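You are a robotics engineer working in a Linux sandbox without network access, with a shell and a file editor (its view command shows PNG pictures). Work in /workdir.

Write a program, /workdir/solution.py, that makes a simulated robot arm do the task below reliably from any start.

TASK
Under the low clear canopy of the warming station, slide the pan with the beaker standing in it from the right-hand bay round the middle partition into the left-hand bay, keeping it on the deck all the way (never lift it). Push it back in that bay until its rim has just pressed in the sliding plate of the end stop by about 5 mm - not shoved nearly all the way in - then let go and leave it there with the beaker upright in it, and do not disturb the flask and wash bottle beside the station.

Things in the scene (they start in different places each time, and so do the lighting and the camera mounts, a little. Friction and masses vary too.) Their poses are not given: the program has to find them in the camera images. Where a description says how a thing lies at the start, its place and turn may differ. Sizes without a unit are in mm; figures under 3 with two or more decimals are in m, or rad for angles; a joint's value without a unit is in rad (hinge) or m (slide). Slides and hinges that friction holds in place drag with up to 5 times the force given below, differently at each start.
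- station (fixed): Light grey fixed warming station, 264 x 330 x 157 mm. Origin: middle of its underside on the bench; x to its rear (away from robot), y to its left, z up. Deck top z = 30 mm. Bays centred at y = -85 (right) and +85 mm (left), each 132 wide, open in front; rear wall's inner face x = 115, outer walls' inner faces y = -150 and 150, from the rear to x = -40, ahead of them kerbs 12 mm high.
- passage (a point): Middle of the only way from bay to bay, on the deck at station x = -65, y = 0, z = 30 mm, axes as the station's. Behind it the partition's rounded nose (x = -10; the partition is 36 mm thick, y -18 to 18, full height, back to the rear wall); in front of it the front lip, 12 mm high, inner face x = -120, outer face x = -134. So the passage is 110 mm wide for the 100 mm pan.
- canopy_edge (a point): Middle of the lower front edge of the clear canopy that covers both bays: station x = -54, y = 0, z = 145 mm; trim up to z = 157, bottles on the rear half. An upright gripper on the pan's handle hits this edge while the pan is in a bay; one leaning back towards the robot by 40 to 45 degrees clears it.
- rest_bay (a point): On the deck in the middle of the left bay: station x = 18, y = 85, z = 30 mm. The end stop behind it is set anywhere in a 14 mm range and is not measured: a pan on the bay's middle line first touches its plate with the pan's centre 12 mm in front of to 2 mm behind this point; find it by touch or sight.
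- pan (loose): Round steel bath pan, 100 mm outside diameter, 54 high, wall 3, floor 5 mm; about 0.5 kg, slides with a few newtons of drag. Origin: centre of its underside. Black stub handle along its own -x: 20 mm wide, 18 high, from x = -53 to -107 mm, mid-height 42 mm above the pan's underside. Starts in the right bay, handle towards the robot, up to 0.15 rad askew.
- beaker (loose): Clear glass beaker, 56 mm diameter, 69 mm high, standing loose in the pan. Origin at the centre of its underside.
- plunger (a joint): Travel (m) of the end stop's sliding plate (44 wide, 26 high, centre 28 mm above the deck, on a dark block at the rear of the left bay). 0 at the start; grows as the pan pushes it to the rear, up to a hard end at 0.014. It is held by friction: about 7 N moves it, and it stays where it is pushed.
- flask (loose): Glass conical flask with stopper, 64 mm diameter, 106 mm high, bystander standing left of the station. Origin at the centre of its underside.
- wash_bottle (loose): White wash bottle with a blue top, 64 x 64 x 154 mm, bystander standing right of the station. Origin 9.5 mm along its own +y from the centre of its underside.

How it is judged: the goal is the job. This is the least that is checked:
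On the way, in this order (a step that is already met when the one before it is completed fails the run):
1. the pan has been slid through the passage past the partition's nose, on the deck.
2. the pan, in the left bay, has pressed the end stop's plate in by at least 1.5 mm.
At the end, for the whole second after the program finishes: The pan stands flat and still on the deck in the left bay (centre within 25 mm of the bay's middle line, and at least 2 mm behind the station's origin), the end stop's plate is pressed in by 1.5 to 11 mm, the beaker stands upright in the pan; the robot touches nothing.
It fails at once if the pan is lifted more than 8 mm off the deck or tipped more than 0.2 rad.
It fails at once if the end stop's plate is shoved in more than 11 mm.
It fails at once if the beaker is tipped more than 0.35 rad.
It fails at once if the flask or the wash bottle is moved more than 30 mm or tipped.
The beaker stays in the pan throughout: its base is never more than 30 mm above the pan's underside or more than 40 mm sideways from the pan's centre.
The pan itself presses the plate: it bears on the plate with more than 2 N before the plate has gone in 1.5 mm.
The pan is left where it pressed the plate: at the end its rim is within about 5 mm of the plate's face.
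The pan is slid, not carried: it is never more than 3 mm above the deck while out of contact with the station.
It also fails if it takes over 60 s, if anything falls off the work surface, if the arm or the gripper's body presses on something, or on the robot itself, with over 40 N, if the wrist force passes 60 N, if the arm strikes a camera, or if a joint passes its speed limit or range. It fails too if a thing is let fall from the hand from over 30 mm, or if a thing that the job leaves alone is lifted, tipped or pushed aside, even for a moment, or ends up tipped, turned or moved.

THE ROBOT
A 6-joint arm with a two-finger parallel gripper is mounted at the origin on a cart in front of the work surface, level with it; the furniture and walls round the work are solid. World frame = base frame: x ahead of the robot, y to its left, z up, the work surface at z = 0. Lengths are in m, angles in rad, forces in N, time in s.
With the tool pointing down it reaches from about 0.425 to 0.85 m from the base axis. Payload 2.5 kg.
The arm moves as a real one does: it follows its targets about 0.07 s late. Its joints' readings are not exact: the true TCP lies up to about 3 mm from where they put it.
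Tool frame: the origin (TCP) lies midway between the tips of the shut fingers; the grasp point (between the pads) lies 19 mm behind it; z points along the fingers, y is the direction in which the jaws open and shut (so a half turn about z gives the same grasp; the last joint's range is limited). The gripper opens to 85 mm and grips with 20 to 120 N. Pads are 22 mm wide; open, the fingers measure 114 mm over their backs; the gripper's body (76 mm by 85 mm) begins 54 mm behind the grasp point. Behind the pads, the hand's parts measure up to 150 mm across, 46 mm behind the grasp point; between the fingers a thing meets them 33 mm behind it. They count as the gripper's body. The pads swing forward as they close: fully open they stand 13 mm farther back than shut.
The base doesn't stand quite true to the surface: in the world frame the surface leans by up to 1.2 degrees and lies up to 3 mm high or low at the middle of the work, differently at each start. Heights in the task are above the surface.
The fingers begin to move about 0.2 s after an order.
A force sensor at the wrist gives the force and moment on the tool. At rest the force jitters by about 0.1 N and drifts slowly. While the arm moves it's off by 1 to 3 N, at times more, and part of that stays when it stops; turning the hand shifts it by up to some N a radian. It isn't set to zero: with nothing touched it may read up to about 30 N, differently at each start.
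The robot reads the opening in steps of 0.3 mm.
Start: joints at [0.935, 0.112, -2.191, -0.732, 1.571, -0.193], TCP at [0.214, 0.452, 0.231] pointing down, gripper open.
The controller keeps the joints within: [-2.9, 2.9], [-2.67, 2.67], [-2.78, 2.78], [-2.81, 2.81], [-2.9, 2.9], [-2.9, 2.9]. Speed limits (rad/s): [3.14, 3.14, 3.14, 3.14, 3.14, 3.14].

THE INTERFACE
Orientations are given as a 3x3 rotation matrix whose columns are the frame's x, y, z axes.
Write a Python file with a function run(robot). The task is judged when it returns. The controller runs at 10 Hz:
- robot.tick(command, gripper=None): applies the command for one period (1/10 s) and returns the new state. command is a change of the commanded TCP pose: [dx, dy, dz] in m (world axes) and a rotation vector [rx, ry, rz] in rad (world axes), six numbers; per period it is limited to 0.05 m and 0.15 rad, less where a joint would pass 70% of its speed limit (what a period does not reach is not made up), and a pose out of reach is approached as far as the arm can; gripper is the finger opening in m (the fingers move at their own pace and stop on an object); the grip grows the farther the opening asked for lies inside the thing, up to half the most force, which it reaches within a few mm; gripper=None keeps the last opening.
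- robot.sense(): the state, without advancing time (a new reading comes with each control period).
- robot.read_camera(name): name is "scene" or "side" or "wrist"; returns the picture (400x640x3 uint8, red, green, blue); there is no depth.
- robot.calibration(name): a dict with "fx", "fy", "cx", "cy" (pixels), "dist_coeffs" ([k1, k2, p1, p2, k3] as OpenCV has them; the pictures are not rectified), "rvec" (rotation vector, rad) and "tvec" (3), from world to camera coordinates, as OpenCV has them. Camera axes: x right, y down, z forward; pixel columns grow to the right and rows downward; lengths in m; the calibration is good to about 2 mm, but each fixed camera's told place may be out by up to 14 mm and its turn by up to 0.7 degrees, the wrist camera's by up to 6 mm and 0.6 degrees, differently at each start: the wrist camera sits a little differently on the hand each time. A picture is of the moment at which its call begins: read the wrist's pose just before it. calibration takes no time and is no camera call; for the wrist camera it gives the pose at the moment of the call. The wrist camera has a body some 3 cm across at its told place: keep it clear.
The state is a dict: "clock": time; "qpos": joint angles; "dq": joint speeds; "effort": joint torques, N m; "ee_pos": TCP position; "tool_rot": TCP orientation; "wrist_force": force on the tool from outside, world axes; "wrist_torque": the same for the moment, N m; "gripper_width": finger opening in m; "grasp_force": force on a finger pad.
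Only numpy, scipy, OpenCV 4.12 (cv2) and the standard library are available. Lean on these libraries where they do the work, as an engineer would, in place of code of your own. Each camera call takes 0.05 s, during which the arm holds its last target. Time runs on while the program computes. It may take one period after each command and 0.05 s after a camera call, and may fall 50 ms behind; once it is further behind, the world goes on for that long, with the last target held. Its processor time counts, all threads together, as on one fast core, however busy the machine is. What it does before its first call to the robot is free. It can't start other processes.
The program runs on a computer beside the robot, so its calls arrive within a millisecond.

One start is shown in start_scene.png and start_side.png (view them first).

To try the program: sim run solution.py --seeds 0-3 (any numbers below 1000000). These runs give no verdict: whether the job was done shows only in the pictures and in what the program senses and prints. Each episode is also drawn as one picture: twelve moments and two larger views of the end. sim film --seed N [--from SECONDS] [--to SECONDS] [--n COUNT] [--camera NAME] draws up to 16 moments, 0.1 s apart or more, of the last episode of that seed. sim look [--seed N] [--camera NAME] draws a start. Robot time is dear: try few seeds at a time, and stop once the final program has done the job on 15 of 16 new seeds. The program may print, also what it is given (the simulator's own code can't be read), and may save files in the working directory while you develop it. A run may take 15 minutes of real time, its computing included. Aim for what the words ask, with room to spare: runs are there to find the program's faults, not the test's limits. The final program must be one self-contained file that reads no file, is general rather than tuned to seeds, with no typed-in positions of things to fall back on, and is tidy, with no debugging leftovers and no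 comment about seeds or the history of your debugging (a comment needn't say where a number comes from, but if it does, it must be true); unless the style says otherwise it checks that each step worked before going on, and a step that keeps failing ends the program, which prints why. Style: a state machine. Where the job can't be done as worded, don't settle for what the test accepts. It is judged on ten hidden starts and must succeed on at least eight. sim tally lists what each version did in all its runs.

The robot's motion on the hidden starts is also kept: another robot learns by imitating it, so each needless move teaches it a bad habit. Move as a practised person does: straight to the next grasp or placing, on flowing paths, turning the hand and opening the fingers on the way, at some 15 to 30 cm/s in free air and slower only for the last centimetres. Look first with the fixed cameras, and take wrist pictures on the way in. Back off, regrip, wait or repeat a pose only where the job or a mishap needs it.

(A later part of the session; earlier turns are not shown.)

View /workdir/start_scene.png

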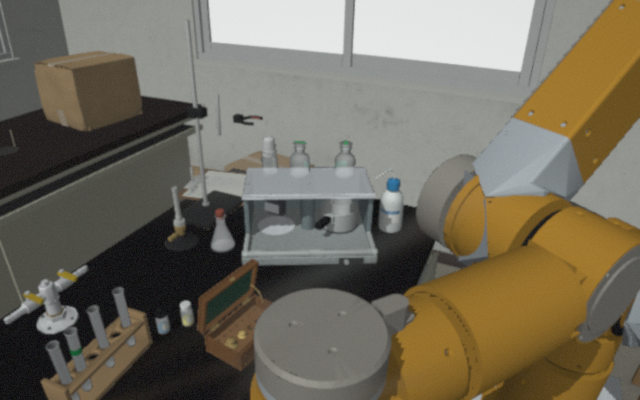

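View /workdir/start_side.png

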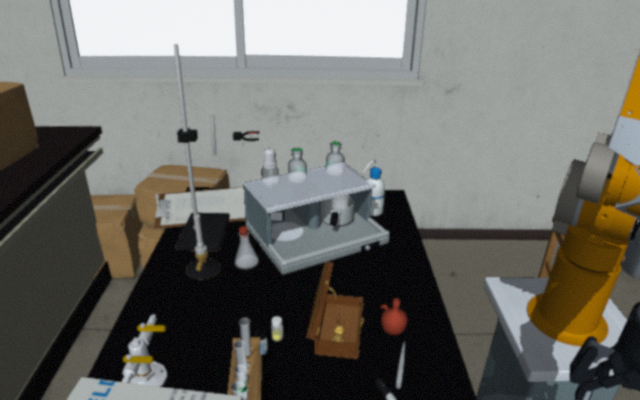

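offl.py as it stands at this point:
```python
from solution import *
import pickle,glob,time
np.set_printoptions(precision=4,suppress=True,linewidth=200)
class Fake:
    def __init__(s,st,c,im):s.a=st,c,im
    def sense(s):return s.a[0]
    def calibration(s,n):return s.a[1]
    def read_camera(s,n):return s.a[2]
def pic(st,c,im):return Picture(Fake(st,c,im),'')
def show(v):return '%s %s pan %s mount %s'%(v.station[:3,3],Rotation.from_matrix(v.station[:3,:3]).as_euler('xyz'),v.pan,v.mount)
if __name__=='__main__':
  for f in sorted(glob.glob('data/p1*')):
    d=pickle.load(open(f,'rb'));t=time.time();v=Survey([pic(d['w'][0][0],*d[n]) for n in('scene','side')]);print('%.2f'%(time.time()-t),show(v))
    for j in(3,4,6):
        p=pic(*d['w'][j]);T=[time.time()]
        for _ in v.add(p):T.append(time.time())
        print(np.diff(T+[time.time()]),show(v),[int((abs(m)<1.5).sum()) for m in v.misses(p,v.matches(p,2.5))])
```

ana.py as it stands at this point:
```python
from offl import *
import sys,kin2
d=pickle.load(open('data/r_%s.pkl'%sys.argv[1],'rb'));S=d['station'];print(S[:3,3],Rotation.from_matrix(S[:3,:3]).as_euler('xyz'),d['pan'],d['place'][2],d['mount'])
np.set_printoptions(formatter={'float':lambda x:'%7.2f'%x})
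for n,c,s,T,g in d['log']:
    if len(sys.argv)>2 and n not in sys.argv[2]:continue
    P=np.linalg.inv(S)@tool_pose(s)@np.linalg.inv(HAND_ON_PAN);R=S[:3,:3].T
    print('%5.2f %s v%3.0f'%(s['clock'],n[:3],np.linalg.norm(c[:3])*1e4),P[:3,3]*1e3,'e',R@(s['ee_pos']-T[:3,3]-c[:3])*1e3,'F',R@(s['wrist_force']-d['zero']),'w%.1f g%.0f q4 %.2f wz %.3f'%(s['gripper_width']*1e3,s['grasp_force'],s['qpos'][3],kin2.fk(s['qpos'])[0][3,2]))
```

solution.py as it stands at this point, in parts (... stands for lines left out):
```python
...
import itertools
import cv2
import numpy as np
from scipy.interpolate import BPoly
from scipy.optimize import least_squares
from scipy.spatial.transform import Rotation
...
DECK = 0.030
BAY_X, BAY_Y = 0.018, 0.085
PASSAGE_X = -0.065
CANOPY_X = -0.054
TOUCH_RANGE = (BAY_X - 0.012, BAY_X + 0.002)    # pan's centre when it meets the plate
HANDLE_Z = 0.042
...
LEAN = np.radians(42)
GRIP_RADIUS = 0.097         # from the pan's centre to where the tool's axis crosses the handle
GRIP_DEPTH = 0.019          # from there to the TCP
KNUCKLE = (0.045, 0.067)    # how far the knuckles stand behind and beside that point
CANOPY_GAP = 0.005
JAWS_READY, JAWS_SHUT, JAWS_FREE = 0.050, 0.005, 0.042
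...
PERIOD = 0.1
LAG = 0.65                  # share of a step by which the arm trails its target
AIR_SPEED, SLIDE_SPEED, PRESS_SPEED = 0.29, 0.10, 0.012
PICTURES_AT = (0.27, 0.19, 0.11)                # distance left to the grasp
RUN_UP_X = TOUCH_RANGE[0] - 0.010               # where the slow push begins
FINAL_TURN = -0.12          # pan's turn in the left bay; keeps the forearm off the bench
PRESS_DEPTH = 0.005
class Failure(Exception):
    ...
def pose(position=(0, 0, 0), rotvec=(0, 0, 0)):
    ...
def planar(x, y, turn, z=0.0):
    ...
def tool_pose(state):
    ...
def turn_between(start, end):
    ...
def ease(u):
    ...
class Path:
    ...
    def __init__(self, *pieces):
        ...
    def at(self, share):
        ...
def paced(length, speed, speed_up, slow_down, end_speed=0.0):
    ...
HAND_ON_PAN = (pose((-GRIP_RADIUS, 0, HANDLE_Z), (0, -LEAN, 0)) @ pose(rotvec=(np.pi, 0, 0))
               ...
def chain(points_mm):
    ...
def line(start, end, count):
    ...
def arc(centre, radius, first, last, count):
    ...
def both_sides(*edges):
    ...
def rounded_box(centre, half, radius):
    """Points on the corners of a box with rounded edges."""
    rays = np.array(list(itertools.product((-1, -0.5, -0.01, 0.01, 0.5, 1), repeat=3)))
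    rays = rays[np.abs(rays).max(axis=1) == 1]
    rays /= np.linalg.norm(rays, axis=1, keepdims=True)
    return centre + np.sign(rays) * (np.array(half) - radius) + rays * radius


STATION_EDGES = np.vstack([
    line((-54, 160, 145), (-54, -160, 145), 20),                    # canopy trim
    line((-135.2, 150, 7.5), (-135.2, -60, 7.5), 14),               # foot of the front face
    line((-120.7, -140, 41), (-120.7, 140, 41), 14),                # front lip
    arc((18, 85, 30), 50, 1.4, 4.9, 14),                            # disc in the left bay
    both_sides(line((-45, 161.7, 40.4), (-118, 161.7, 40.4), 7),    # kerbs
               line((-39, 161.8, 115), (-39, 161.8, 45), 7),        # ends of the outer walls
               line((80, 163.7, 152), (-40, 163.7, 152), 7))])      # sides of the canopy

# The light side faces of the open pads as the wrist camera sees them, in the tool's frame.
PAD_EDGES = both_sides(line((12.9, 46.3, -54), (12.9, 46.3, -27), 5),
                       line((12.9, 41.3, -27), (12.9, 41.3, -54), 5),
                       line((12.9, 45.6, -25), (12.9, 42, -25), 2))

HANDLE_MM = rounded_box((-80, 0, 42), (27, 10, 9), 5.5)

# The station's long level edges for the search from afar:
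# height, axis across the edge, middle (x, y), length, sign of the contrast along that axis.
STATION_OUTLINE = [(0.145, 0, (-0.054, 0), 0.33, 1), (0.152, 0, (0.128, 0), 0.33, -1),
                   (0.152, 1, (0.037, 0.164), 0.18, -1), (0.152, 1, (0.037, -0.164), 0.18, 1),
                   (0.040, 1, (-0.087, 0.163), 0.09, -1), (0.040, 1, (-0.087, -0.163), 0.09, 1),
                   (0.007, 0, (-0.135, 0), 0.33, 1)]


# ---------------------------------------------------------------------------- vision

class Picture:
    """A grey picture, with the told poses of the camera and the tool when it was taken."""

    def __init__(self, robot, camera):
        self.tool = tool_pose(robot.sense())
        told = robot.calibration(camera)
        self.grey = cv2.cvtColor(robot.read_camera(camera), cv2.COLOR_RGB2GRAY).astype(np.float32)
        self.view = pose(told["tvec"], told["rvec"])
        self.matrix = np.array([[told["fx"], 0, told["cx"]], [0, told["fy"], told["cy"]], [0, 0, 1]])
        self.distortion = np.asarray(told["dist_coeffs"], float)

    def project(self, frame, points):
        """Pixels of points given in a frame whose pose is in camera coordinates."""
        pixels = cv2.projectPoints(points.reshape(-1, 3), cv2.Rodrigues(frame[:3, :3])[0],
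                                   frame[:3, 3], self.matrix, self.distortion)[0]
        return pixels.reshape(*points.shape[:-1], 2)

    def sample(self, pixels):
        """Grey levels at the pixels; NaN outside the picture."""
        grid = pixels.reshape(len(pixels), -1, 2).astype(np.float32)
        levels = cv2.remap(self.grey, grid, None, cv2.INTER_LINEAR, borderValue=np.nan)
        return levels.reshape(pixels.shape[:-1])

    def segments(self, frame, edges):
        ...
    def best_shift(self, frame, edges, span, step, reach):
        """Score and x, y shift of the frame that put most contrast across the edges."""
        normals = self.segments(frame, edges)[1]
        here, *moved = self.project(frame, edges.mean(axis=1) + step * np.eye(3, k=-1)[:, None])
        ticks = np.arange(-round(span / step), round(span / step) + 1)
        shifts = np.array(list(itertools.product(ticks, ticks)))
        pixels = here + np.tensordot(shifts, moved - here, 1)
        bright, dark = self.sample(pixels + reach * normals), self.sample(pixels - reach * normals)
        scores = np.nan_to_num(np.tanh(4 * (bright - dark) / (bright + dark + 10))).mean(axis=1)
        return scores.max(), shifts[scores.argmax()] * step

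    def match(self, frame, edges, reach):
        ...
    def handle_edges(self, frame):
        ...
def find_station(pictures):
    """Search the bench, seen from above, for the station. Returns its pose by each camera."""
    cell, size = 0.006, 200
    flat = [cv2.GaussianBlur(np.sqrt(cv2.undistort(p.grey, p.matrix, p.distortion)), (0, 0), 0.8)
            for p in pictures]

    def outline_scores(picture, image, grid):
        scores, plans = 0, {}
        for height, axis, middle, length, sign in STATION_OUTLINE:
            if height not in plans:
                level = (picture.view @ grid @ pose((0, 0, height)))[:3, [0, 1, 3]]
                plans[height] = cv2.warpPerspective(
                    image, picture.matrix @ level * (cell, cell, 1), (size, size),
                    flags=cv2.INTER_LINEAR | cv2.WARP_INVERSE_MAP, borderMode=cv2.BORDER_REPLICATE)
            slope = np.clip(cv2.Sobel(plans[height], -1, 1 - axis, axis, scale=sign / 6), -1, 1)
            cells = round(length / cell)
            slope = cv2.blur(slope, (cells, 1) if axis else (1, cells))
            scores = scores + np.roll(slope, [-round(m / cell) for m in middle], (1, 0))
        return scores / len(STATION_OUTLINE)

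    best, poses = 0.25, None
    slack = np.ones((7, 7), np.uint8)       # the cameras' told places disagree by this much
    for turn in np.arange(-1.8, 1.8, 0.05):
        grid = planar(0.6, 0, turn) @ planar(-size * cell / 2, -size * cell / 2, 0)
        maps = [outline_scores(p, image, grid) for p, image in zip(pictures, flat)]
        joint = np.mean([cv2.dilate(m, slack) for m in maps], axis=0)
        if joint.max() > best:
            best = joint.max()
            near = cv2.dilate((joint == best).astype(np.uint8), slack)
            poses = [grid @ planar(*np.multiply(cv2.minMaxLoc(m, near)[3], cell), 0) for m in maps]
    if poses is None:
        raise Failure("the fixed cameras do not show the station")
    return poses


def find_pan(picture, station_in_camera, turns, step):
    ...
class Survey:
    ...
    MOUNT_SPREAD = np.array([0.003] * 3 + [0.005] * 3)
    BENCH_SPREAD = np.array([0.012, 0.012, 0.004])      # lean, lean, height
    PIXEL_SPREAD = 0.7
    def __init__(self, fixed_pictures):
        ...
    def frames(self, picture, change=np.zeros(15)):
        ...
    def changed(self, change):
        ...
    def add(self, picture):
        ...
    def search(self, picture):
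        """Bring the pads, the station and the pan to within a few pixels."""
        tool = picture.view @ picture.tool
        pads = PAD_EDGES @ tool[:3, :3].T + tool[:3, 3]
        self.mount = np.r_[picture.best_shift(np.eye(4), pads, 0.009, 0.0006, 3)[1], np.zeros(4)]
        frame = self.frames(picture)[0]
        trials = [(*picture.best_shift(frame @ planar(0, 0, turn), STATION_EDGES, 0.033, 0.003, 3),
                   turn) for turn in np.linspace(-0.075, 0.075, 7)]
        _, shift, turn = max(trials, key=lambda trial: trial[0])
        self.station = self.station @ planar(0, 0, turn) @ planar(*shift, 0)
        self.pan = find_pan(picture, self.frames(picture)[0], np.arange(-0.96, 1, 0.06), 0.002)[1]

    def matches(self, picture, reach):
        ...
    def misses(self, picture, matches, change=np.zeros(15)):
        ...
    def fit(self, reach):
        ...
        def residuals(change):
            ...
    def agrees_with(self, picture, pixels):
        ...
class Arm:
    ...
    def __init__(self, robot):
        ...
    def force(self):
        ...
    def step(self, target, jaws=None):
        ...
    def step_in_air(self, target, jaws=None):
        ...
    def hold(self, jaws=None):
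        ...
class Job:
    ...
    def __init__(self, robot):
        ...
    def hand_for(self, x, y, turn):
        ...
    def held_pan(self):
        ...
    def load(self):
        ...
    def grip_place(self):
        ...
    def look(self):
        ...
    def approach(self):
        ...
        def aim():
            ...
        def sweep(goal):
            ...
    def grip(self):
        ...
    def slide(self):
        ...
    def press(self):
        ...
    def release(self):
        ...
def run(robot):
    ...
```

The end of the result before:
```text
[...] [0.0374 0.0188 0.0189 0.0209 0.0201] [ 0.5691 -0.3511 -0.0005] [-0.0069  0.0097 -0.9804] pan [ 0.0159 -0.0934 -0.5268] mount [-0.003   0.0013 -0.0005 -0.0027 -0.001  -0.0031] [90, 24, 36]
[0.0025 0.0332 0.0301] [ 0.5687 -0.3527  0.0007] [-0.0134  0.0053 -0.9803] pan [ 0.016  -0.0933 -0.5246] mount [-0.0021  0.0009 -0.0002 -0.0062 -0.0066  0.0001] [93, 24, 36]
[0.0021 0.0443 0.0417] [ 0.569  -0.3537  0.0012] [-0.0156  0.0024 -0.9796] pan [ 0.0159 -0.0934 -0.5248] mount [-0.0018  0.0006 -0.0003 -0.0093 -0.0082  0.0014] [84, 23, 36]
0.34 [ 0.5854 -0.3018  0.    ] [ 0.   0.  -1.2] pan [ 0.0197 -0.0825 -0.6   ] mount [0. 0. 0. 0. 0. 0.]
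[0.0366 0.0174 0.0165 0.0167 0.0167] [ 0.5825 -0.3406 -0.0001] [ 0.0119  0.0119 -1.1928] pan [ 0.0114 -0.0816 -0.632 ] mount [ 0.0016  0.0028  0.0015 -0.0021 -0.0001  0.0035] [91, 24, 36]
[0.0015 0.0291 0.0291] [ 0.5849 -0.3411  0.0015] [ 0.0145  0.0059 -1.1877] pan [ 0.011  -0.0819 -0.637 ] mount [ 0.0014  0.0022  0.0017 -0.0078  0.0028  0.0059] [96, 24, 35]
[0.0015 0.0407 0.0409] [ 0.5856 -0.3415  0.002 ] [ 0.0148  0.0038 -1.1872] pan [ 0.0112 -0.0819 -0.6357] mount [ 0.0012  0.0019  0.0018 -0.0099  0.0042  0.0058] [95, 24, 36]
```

```bash
cd /workdir; python3 - <<'E'
s=open('solution.py').read()
def rep(a,b):
    global s
    assert s.count(a)==1,a
    s=s.replace(a,b)
rep('''        self.grey = cv2.cvtColor(robot''','''        grey = cv2.cvtColor(robot''')
rep('''        self.distortion = np.asarray(told["dist_coeffs"], float)
''','''        self.grey = cv2.undistort(grey, self.matrix, np.asarray(told["dist_coeffs"], float))
''')
rep('"""A grey picture,','"""A rectified grey picture,')
rep(s[s.index("        pixels = cv2.projectPoints"):s.index("    def sample")],'''        rays = (points @ frame[:3, :3].T + frame[:3, 3]) @ self.matrix.T
        return rays[..., :2] / rays[..., 2:]

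''')
rep(s[s.index("        here, *moved"):s.index("        bright, dark")],'''        shifts = np.mgrid[-span:span + step / 2:step, -span:span + step / 2:step, :1].reshape(3, -1).T
        pixels = self.project(frame, edges.mean(axis=1) + shifts[:, None])
''')
rep("shifts[scores.argmax()] * step","shifts[scores.argmax(), :2]")
rep('''np.sqrt(cv2.undistort(p.grey, p.matrix, p.distortion)), (0, 0), 0.8)
            for p in pictures]''','''np.sqrt(p.grey), (0, 0), 0.8) for p in pictures]''')
rep("np.ones((7, 7), np.uint8)       # the cameras' told places disagree","np.ones((11, 11), np.uint8)     # the two cameras may disagree")
rep("0.033, 0.003, 3","0.064, 0.004, 4")
open('solution.py','w').write(s)
E
OMP_NUM_THREADS=1 python3 offl.py; cat solution.py harness.txt > dev.py; sim run dev.py --seeds 1 | tee out.txt; python3 ana.py $(grep -o 'tag.*' out.txt | cut -c5-)
```

```text
0.36 [ 0.5478 -0.3293  0.    ] [ 0.   0.  -1.2] pan [ 0.0219 -0.0804 -0.7   ] mount [0. 0. 0. 0. 0. 0.]
[0.092  0.0102 0.0093 0.0091 0.0086] [ 0.5563 -0.3372  0.0024] [ 0.013   0.0129 -1.2047] pan [ 0.0159 -0.0768 -0.6823] mount [ 0.0029  0.0024 -0.0011 -0.0018 -0.0033 -0.0047] [93, 24, 36]
[0.0014 0.0137 0.0137] [ 0.5558 -0.3391  0.004 ] [ 0.0078  0.0066 -1.2031] pan [ 0.016  -0.0767 -0.6803] mount [ 0.0038  0.0017 -0.0008 -0.0072 -0.0091 -0.0013] [98, 24, 36]
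[0.0015 0.0205 0.0195] [ 0.5553 -0.3399  0.0046] [ 0.004   0.0047 -1.2055] pan [ 0.0161 -0.0768 -0.6799] mount [ 0.0041  0.0014 -0.0005 -0.0095 -0.0113 -0.0014] [79, 21, 36]
0.38 [ 0.5664 -0.3449  0.    ] [ 0.    0.   -0.95] pan [ 0.0087 -0.0932 -0.6   ] mount [0. 0. 0. 0. 0. 0.]
[0.0999 0.0098 0.0095 0.0092 0.0091] [ 0.5691 -0.3511 -0.0005] [-0.0075  0.0097 -0.9806] pan [ 0.0158 -0.0935 -0.5271] mount [-0.0029  0.0013 -0.0005 -0.0027 -0.001  -0.0029] [89, 24, 36]
[0.0018 0.0144 0.014 ] [ 0.5688 -0.3527  0.0007] [-0.0133  0.0052 -0.98  ] pan [ 0.0159 -0.0933 -0.5251] mount [-0.0021  0.0009 -0.0002 -0.0063 -0.0067  0.0002] [92, 24, 36]
[0.0014 0.0188 0.0185] [ 0.5689 -0.3537  0.0012] [-0.016   0.0026 -0.98  ] pan [ 0.0159 -0.0934 -0.5247] mount [-0.0018  0.0006 -0.0003 -0.009  -0.0085  0.0013] [77, 23, 36]
0.37 [ 0.5854 -0.3018  0.    ] [ 0.   0.  -1.2] pan [ 0.0197 -0.0825 -0.6   ] mount [0. 0. 0. 0. 0. 0.]
[0.0706 0.0085 0.008  0.008  0.0078] [ 0.5825 -0.3407 -0.0002] [ 0.0126  0.0114 -1.1924] pan [ 0.0113 -0.0817 -0.6343] mount [ 0.0016  0.0028  0.0015 -0.002  -0.      0.0034] [89, 24, 36]
[0.0012 0.013  0.0144] [ 0.5849 -0.341   0.0016] [ 0.0142  0.0053 -1.1885] pan [ 0.011  -0.0819 -0.6368] mount [ 0.0013  0.0022  0.0016 -0.0073  0.0029  0.0057] [92, 24, 35]
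[0.0015 0.019  0.0193] [ 0.5856 -0.3415  0.0021] [ 0.0148  0.003  -1.1875] pan [ 0.0111 -0.0819 -0.6353] mount [ 0.0012  0.0019  0.0018 -0.0098  0.0041  0.0057] [91, 24, 36]
seed 1: ran (12.46 s, 0.31 s of it while the program computed)
  peaks (forces smoothed over 0.04 s; joint_speed as a share of its limit): {'wrist_N': 21.91, 'joint_speed': 0.29}
  printed:
    tag 0.3941
seed 1 drawn, picture: /workdir/pics/film_8_1.png
1 run
[ 0.5711 -0.3529  0.0016] [-0.0097  0.0018 -0.9815] [ 0.0161 -0.0934 -0.5246] -0.5245927220678759 [-0.0032  0.0003 -0.0001 -0.0109  0.001  -0.0032]
 0.51 app v 29 [-889.02  184.86  149.14] e [  -2.41    0.47   -0.12] F [   6.41    1.27    1.54] w85.3 g0 q4 -0.73 wz 0.463
 0.61 app v 89 [-884.57  185.00  151.10] e [  -6.49    1.50    0.66] F [   6.33    1.32    1.10] w85.3 g0 q4 -0.73 wz 0.464
 0.71 app v148 [-873.61  184.07  153.37] e [ -10.05    2.11    1.06] F [   6.87    1.17    0.23] w85.3 g0 q4 -0.73 wz 0.465
 0.81 app v206 [-856.12  183.05  156.29] e [ -13.36    3.06    1.47] F [   7.24    0.98    1.79] w85.3 g0 q4 -0.73 wz 0.467
 0.91 app v263 [-832.31  181.24  159.00] e [ -16.88    3.70    1.18] F [   5.97    1.31    0.67] w85.3 g0 q4 -0.73 wz 0.469
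 1.01 app v286 [-802.75  178.36  161.25] e [ -18.11    3.23    0.36] F [   7.32    0.07    2.46] w85.3 g0 q4 -0.73 wz 0.470
 1.11 app v286 [-770.89  176.02  163.97] e [ -18.00    2.80   -0.04] F [   6.37   -0.05    1.03] w85.3 g0 q4 -0.73 wz 0.469
 1.21 app v286 [-738.13  174.47  167.26] e [ -18.07    2.86    0.05] F [   6.90    0.76    0.38] w85.3 g0 q4 -0.75 wz 0.468
 1.31 app v286 [-704.44  172.70  170.45] e [ -18.19    2.85   -0.00] F [   6.15   -0.34    3.54] w85.3 g0 q4 -0.77 wz 0.465
 1.41 app v286 [-669.84  170.62  173.75] e [ -18.30    2.88   -0.00] F [   6.99    0.88    1.75] w85.3 g0 q4 -0.80 wz 0.462
 1.51 app v286 [-634.42  167.93  177.19] e [ -18.39    2.93    0.01] F [   6.11   -0.65    2.30] w85.3 g0 q4 -0.84 wz 0.457
 1.61 app v286 [-598.31  164.40  180.76] e [ -18.45    3.02    0.11] F [   3.11   -0.40    0.49] w85.3 g0 q4 -0.88 wz 0.451
 1.71 app v287 [-561.72  159.75  184.51] e [ -18.47    3.08    0.29] F [   5.74   -2.32    0.69] w85.3 g0 q4 -0.93 wz 0.444
 1.81 app v287 [-524.82  154.26  189.27] e [ -18.43    3.44    1.37] F [   3.96   -1.34    3.55] w85.3 g0 q4 -1.00 wz 0.437
 1.91 app v287 [-488.10  146.95  192.86] e [ -18.44    3.54    1.54] F [   4.49   -0.69    3.14] w85.3 g0 q4 -1.07 wz 0.429
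 2.01 app v287 [-451.73  138.19  196.02] e [ -18.41    3.64    1.54] F [   4.60   -2.22    1.38] w85.3 g0 q4 -1.15 wz 0.421
 2.11 app v287 [-415.98  128.10  198.88] e [ -18.34    3.79    1.63] F [   2.79   -2.58    1.31] w85.3 g0 q4 -1.23 wz 0.412
 2.21 app v287 [-381.13  116.71  201.22] e [ -18.23    3.94    1.78] F [   2.33   -0.16    0.62] w85.3 g0 q4 -1.31 wz 0.404
 2.31 app v287 [-347.70  103.61  202.20] e [ -18.36    3.56    1.40] F [   3.53   -1.17    2.50] w85.3 g0 q4 -1.39 wz 0.395
 2.41 app v287 [-315.44   90.03  202.67] e [ -18.37    3.56    1.44] F [   3.45   -2.48    2.13] w85.3 g0 q4 -1.46 wz 0.386
 2.51 app v287 [-284.31   76.22  202.62] e [ -18.11    3.96    2.12] F [   0.68   -1.40    1.98] w85.3 g0 q4 -1.52 wz 0.377
 2.61 app v286 [-254.62   61.94  201.21] e [ -17.81    4.32    2.89] F [   1.06   -1.76    2.71] w85.3 g0 q4 -1.57 wz 0.367
 2.71 app v286 [-226.37   47.42  198.23] e [ -17.45    4.67    3.80] F [   3.06   -2.34    1.32] w85.3 g0 q4 -1.62 wz 0.358
 2.81 app v286 [-199.52   32.89  193.50] e [ -16.98    5.03    4.92] F [   0.89   -1.86    2.00] w85.3 g0 q4 -1.65 wz 0.347
 2.91 app v286 [-174.05   18.46  186.70] e [ -16.37    5.38    6.19] F [   0.94   -1.50    0.32] w85.3 g0 q4 -1.68 wz 0.335
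 3.06 app v322 [-149.39    5.57  178.76] e [ -18.24    9.73    8.41] F [  -3.95    1.65    2.39] w85.3 g0 q4 -1.73 wz 0.321
 3.16 app v299 [-123.67  -11.51  166.94] e [ -16.03    7.10    8.43] F [   0.99    0.39    0.02] w85.3 g0 q4 -1.80 wz 0.303
 3.26 app v272 [-100.81  -26.01  153.19] e [ -12.96    5.42    8.52] F [   0.64    0.40   -0.71] w85.3 g0 q4 -1.84 wz 0.285
 3.41 app v247 [ -82.03  -36.23  139.80] e [ -11.19    6.01    9.69] F [  -2.18    3.95    3.89] w85.3 g0 q4 -1.89 wz 0.267
 3.51 app v228 [ -65.56  -47.63  125.32] e [  -9.05    4.40    9.99] F [  -0.10   -1.28    0.32] w85.3 g0 q4 -1.93 wz 0.249
 3.61 app v207 [ -51.44  -56.81  109.77] e [  -8.29    3.32    8.11] F [   0.71   -0.48   -1.96] w85.3 g0 q4 -1.97 wz 0.230
 3.76 app v185 [ -38.76  -62.36   96.98] e [  -7.43    4.31    8.12] F [  -1.13    3.50    2.74] w85.3 g0 q4 -2.01 wz 0.213
 3.86 app v169 [ -27.48  -69.59   84.44] e [  -6.38    2.95    7.68] F [   0.23   -0.85   -1.21] w85.3 g0 q4 -2.04 wz 0.197
 3.96 app v148 [ -17.91  -75.10   71.86] e [  -5.61    2.40    6.03] F [  -0.15   -1.08   -2.24] w73.1 g0 q4 -2.06 wz 0.182
 4.06 app v127 [  -9.61  -79.67   61.34] e [  -4.89    2.06    5.01] F [   0.06    0.49   -0.33] w59.0 g0 q4 -2.08 wz 0.169
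 4.16 app v107 [  -2.45  -83.64   52.54] e [  -4.11    1.68    4.24] F [   0.35    0.07    0.06] w50.2 g0 q4 -2.10 wz 0.158
 4.26 app v 87 [   3.43  -86.91   45.25] e [  -3.43    1.33    3.54] F [   0.95   -0.62   -0.30] w49.9 g0 q4 -2.11 wz 0.149
 4.36 app v 68 [   7.92  -89.42   39.32] e [  -2.99    1.09    2.73] F [   0.73    0.15    0.53] w49.9 g0 q4 -2.11 wz 0.142
 4.46 app v 49 [  11.35  -91.30   34.81] e [  -2.44    0.82    1.89] F [   0.21   -0.35   -0.23] w49.9 g0 q4 -2.12 wz 0.137
 4.56 app v 29 [  13.77  -92.59   31.80] e [  -1.75    0.50    1.08] F [   0.42   -0.07   -0.02] w49.9 g0 q4 -2.12 wz 0.133
 4.66 app v 10 [  15.10  -93.28   30.22] e [  -1.00    0.14    0.23] F [   0.56   -0.20   -0.39] w49.9 g0 q4 -2.12 wz 0.131
 4.76 gri v  0 [  15.53  -93.31   29.99] e [  -0.48    0.09    0.03] F [   0.27   -0.13   -0.16] w49.9 g0 q4 -2.12 wz 0.131
 4.86 gri v  0 [  15.55  -93.23   30.09] e [  -0.47    0.16    0.12] F [   0.00    0.00    0.00] w49.9 g0 q4 -2.12 wz 0.131
 4.96 gri v  0 [  15.57  -93.23   30.11] e [  -0.45    0.16    0.14] F [   0.16   -0.29   -0.06] w36.7 g0 q4 -2.12 wz 0.131
 5.06 gri v  0 [  15.56  -93.28   30.07] e [  -0.46    0.12    0.11] F [   0.14   -0.17    0.05] w21.6 g0 q4 -2.12 wz 0.131
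 5.16 gri v  0 [  15.64  -93.33   30.33] e [  -0.39    0.09    0.31] F [  -0.01   -0.29    0.96] w19.0 g62 q4 -2.12 wz 0.131
 5.26 gri v  0 [  15.64  -93.33   30.33] e [  -0.39    0.09    0.32] F [  -0.12   -0.25    0.85] w19.0 g62 q4 -2.12 wz 0.131
 5.36 sli v 11 [  15.60  -93.33   30.32] e [   0.69    0.05    0.27] F [   1.31   -0.34   -0.42] w19.0 g62 q4 -2.12 wz 0.131
 5.46 sli v 37 [  13.99  -93.69   30.27] e [   2.80   -0.39    0.27] F [   1.95   -0.05   -0.46] w19.0 g62 q4 -2.13 wz 0.131
 5.56 sli v 62 [   9.25  -93.71   30.27] e [   4.29   -0.68    0.28] F [   2.49    0.43    0.20] w19.0 g62 q4 -2.14 wz 0.131
 5.66 sli v 88 [   1.97  -92.96   30.30] e [   5.66   -0.86    0.29] F [   2.24   -0.21   -0.22] w19.0 g62 q4 -2.16 wz 0.132
 5.76 sli v101 [  -7.27  -91.28   30.33] e [   6.20   -1.19    0.29] F [   1.20   -0.65    0.12] w19.0 g62 q4 -2.18 wz 0.132
 5.86 sli v101 [ -17.05  -88.57   30.36] e [   5.84   -1.66    0.30] F [   1.86   -0.78    1.12] w19.0 g62 q4 -2.21 wz 0.133
 5.96 sli v100 [ -26.24  -84.78   30.37] e [   5.50   -2.35    0.30] F [   1.32   -1.81    0.55] w19.0 g62 q4 -2.24 wz 0.133
 6.06 sli v 98 [ -34.75  -79.71   30.35] e [   5.00   -3.09    0.27] F [   2.18   -1.46    2.46] w19.0 g62 q4 -2.26 wz 0.133
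 6.16 sli v 95 [ -42.33  -73.42   30.36] e [   4.33   -3.84    0.26] F [   1.39   -0.96    1.35] w19.0 g62 q4 -2.28 wz 0.133
 6.26 sli v 92 [ -48.80  -66.13   30.38] e [   3.56   -4.55    0.25] F [   0.81   -1.46    2.46] w19.0 g62 q4 -2.29 wz 0.133
 6.36 sli v 90 [ -53.99  -57.50   30.34] e [   2.80   -4.80    0.22] F [   0.55   -2.03    1.64] w19.0 g62 q4 -2.30 wz 0.132
 6.46 sli v 87 [ -58.02  -48.33   30.29] e [   2.10   -4.95    0.20] F [   1.12   -2.10    1.79] w19.0 g62 q4 -2.31 wz 0.132
 6.56 sli v 85 [ -61.35  -39.25   30.19] e [   1.17   -5.43    0.12] F [   0.14   -2.54    3.36] w19.0 g62 q4 -2.32 wz 0.131
 6.66 sli v 83 [ -63.35  -29.37   30.17] e [   0.73   -5.36    0.11] F [   1.07   -3.20    3.17] w19.0 g62 q4 -2.32 wz 0.130
 6.76 sli v 82 [ -64.59  -19.40   30.16] e [   0.40   -5.28    0.11] F [   1.00   -2.68    3.81] w19.0 g62 q4 -2.32 wz 0.129
 6.86 sli v 82 [ -65.33   -9.18   30.20] e [  -0.01   -5.07    0.17] F [   0.03   -2.08    2.27] w19.0 g62 q4 -2.32 wz 0.127
 6.96 sli v 81 [ -65.59    0.86   30.20] e [  -0.37   -5.00    0.17] F [  -0.70   -3.32    2.59] w19.0 g62 q4 -2.32 wz 0.126
 7.06 sli v 81 [ -65.29   10.66   30.16] e [  -0.55   -5.11    0.13] F [   0.76   -2.89    2.22] w19.0 g62 q4 -2.31 wz 0.124
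 7.16 sli v 81 [ -64.63   20.55   30.13] e [  -0.87   -5.13    0.10] F [  -0.85   -2.77    2.91] w19.0 g62 q4 -2.30 wz 0.123
 7.26 sli v 82 [ -63.46   30.42   30.09] e [  -1.32   -5.11    0.06] F [   0.74   -3.54    2.90] w19.0 g62 q4 -2.30 wz 0.121
 7.36 sli v 83 [ -61.58   40.18   30.06] e [  -1.90   -5.05    0.03] F [  -0.40   -4.25    3.94] w19.0 g62 q4 -2.29 wz 0.120
 7.46 sli v 85 [ -58.80   49.76   30.02] e [  -2.67   -4.86    0.00] F [   0.22   -3.00    4.69] w19.0 g62 q4 -2.27 wz 0.119
 7.56 sli v 87 [ -54.84   58.93   29.99] e [  -3.65   -4.43   -0.02] F [  -0.45   -3.72    3.84] w19.0 g62 q4 -2.26 wz 0.117
 7.66 sli v 89 [ -49.43   67.33   29.95] e [  -4.75   -3.68   -0.04] F [  -0.51   -3.96    4.94] w19.0 g62 q4 -2.24 wz 0.116
 7.76 sli v 93 [ -42.86   75.05   29.93] e [  -6.20   -2.10   -0.06] F [  -0.10   -3.28    6.05] w19.0 g62 q4 -2.22 wz 0.114
 7.86 sli v 90 [ -34.74   80.54   29.92] e [  -6.59   -0.70   -0.05] F [  -1.97   -2.27    4.64] w19.0 g63 q4 -2.20 wz 0.113
 7.96 sli v 77 [ -26.24   83.27   29.91] e [  -5.69   -0.12   -0.06] F [  -1.35   -0.97    5.41] w19.0 g63 q4 -2.18 wz 0.112
 8.06 sli v 63 [ -18.90   84.51   29.89] e [  -4.66    0.07   -0.08] F [  -2.36   -1.70    5.12] w19.0 g63 q4 -2.17 wz 0.111
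 8.16 sli v 49 [ -13.05   85.19   29.86] e [  -3.70    0.26   -0.10] F [  -0.75   -1.27    5.09] w19.0 g63 q4 -2.16 wz 0.110
 8.26 sli v 34 [  -8.68   85.47   29.85] e [  -2.75    0.37   -0.11] F [  -1.25   -1.81    5.20] w19.0 g63 q4 -2.15 wz 0.109
 8.36 sli v 19 [  -5.78   85.56   29.84] e [  -1.79    0.42   -0.12] F [  -1.17   -1.75    5.21] w19.0 g63 q4 -2.15 wz 0.109
 8.46 pre v 12 [  -4.17   85.60   29.83] e [  -1.38    0.45   -0.13] F [  -1.35   -1.57    5.27] w19.0 g63 q4 -2.14 wz 0.109
 8.56 pre v 12 [  -3.06   85.66   29.82] e [  -1.46    0.50   -0.14] F [  -1.64   -1.72    5.44] w19.0 g63 q4 -2.14 wz 0.109
 8.66 pre v 12 [  -1.89   85.70   29.82] e [  -1.49    0.53   -0.14] F [  -1.71   -1.81    5.41] w19.0 g63 q4 -2.14 wz 0.109
 8.76 pre v 12 [  -0.70   85.73   29.83] e [  -1.51    0.56   -0.13] F [  -1.38   -1.39    5.58] w19.0 g63 q4 -2.14 wz 0.108
 8.86 pre v 12 [   0.50   85.74   29.82] e [  -1.51    0.56   -0.14] F [  -1.35   -1.78    5.72] w19.0 g63 q4 -2.13 wz 0.108
 8.96 pre v 12 [   1.69   85.74   29.81] e [  -1.52    0.56   -0.15] F [  -1.69   -1.72    5.58] w19.0 g63 q4 -2.13 wz 0.108
 9.06 pre v 12 [   2.25   86.00   29.80] e [  -2.16    0.80   -0.17] F [ -10.92   -3.15    8.97] w19.0 g64 q4 -2.13 wz 0.108
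 9.16 pre v 12 [   2.64   86.47   29.79] e [  -2.98    1.23   -0.18] F [ -17.86   -3.82   11.79] w19.0 g65 q4 -2.13 wz 0.108
 9.26 pre v 12 [   3.64   86.77   29.72] e [  -3.17    1.47   -0.23] F [ -17.55   -3.26   11.55] w19.0 g65 q4 -2.13 wz 0.108
 9.36 pre v 12 [   4.78   86.94   29.71] e [  -3.24    1.61   -0.24] F [ -17.58   -3.32   11.49] w19.0 g65 q4 -2.12 wz 0.108
 9.46 pre v 12 [   5.94   87.05   29.70] e [  -3.28    1.70   -0.23] F [ -17.85   -2.97   11.19] w19.0 g65 q4 -2.12 wz 0.108
 9.56 pre v 12 [   7.12   87.10   29.70] e [  -3.30    1.75   -0.24] F [ -17.76   -2.60   11.67] w19.0 g65 q4 -2.12 wz 0.108
 9.66 pre v  0 [   8.00   87.09   29.70] e [  -2.41    1.73   -0.23] F [ -17.02   -2.70   11.33] w19.0 g65 q4 -2.12 wz 0.107
 9.76 pre v  0 [   8.02   87.09   29.71] e [  -2.40    1.74   -0.23] F [ -16.85   -2.63   11.26] w19.0 g65 q4 -2.12 wz 0.107
 9.86 pre v  0 [   8.03   87.08   29.71] e [  -2.39    1.73   -0.23] F [ -16.79   -2.60   11.21] w19.0 g65 q4 -2.12 wz 0.107
10.01 rel v  0 [   8.02   87.09   29.70] e [  -2.40    1.73   -0.23] F [ -16.74   -2.61   11.17] w19.0 g65 q4 -2.12 wz 0.107
10.11 rel v  0 [   8.02   87.08   29.70] e [  -2.40    1.73   -0.24] F [ -16.85   -2.71   11.33] w19.0 g65 q4 -2.12 wz 0.107
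10.21 rel v  0 [   8.87   85.08   26.79] e [  -1.38   -0.06   -2.71] F [   1.51   -1.88   -0.45] w32.1 g0 q4 -2.11 wz 0.107
10.31 rel v 24 [   8.70   85.24   27.08] e [   0.07   -0.12   -4.25] F [   1.75   -0.80   -0.35] w42.0 g0 q4 -2.11 wz 0.107
10.41 rel v 73 [   6.45   83.69   29.34] e [   2.76   -1.94   -7.41] F [   1.72   -2.18   -1.07] w42.0 g0 q4 -2.11 wz 0.110
10.51 rel v122 [   0.50   85.00   37.70] e [   4.87   -1.67   -8.35] F [   2.51   -1.74   -0.94] w42.0 g0 q4 -2.12 wz 0.118
10.61 rel v159 [  -8.46   86.52   48.34] e [   6.46   -1.47   -9.58] F [   1.83   -1.15   -1.07] w42.0 g0 q4 -2.12 wz 0.130
10.71 rel v122 [ -18.25   88.73   60.70] e [   4.73   -0.42   -6.46] F [   0.98   -1.56    1.53] w42.0 g0 q4 -2.12 wz 0.142
10.81 rel v 73 [ -25.18   89.88   69.67] e [   2.64    0.09   -3.08] F [  -0.18   -1.40    0.41] w42.0 g0 q4 -2.12 wz 0.151
10.91 rel v 24 [ -28.82   90.36   74.37] e [   0.59    0.38   -0.30] F [   0.63   -0.89    0.93] w42.0 g0 q4 -2.12 wz 0.156
```

View /workdir/pics/film_8_1.png

```bash
cd /workdir; cat > ov.py <<'E'
from offl import *
import sys
d=pickle.load(open('data/r_%s.pkl'%sys.argv[1],'rb'));v=Survey.__new__(Survey);v.station,v.pan,v.mount=d['station'],d['pan'],d['mount'];I=[]
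for n,st,a in d['pics']:
    if n!='wrist':continue
    p=pic(*a);F=list(v.frames(p));im=cv2.resize(cv2.undistort(a[2],p.matrix,a[1]['dist_coeffs']),None,fx=1.5,fy=1.5)
    if st not in('approach','end'):F[2]=F[1]@np.linalg.inv(HAND_ON_PAN)
    for f,e in zip(F,(STATION_EDGES,PAD_EDGES,p.handle_edges(F[2]))):
        for q in p.project(f,e.mean(1)):cv2.circle(im,tuple(np.round((q+.5)*1.5-.5).astype(int)),1,(255,0,0),-1)
    I.append(im)
I+=[I[0]*0]*(len(I)%2)
cv2.imwrite('a.png',np.vstack([np.hstack(I[i:i+2]) for i in range(0,len(I),2)])[...,::-1])
E
python3 ov.py 0.3941
```

View /workdir/a.png

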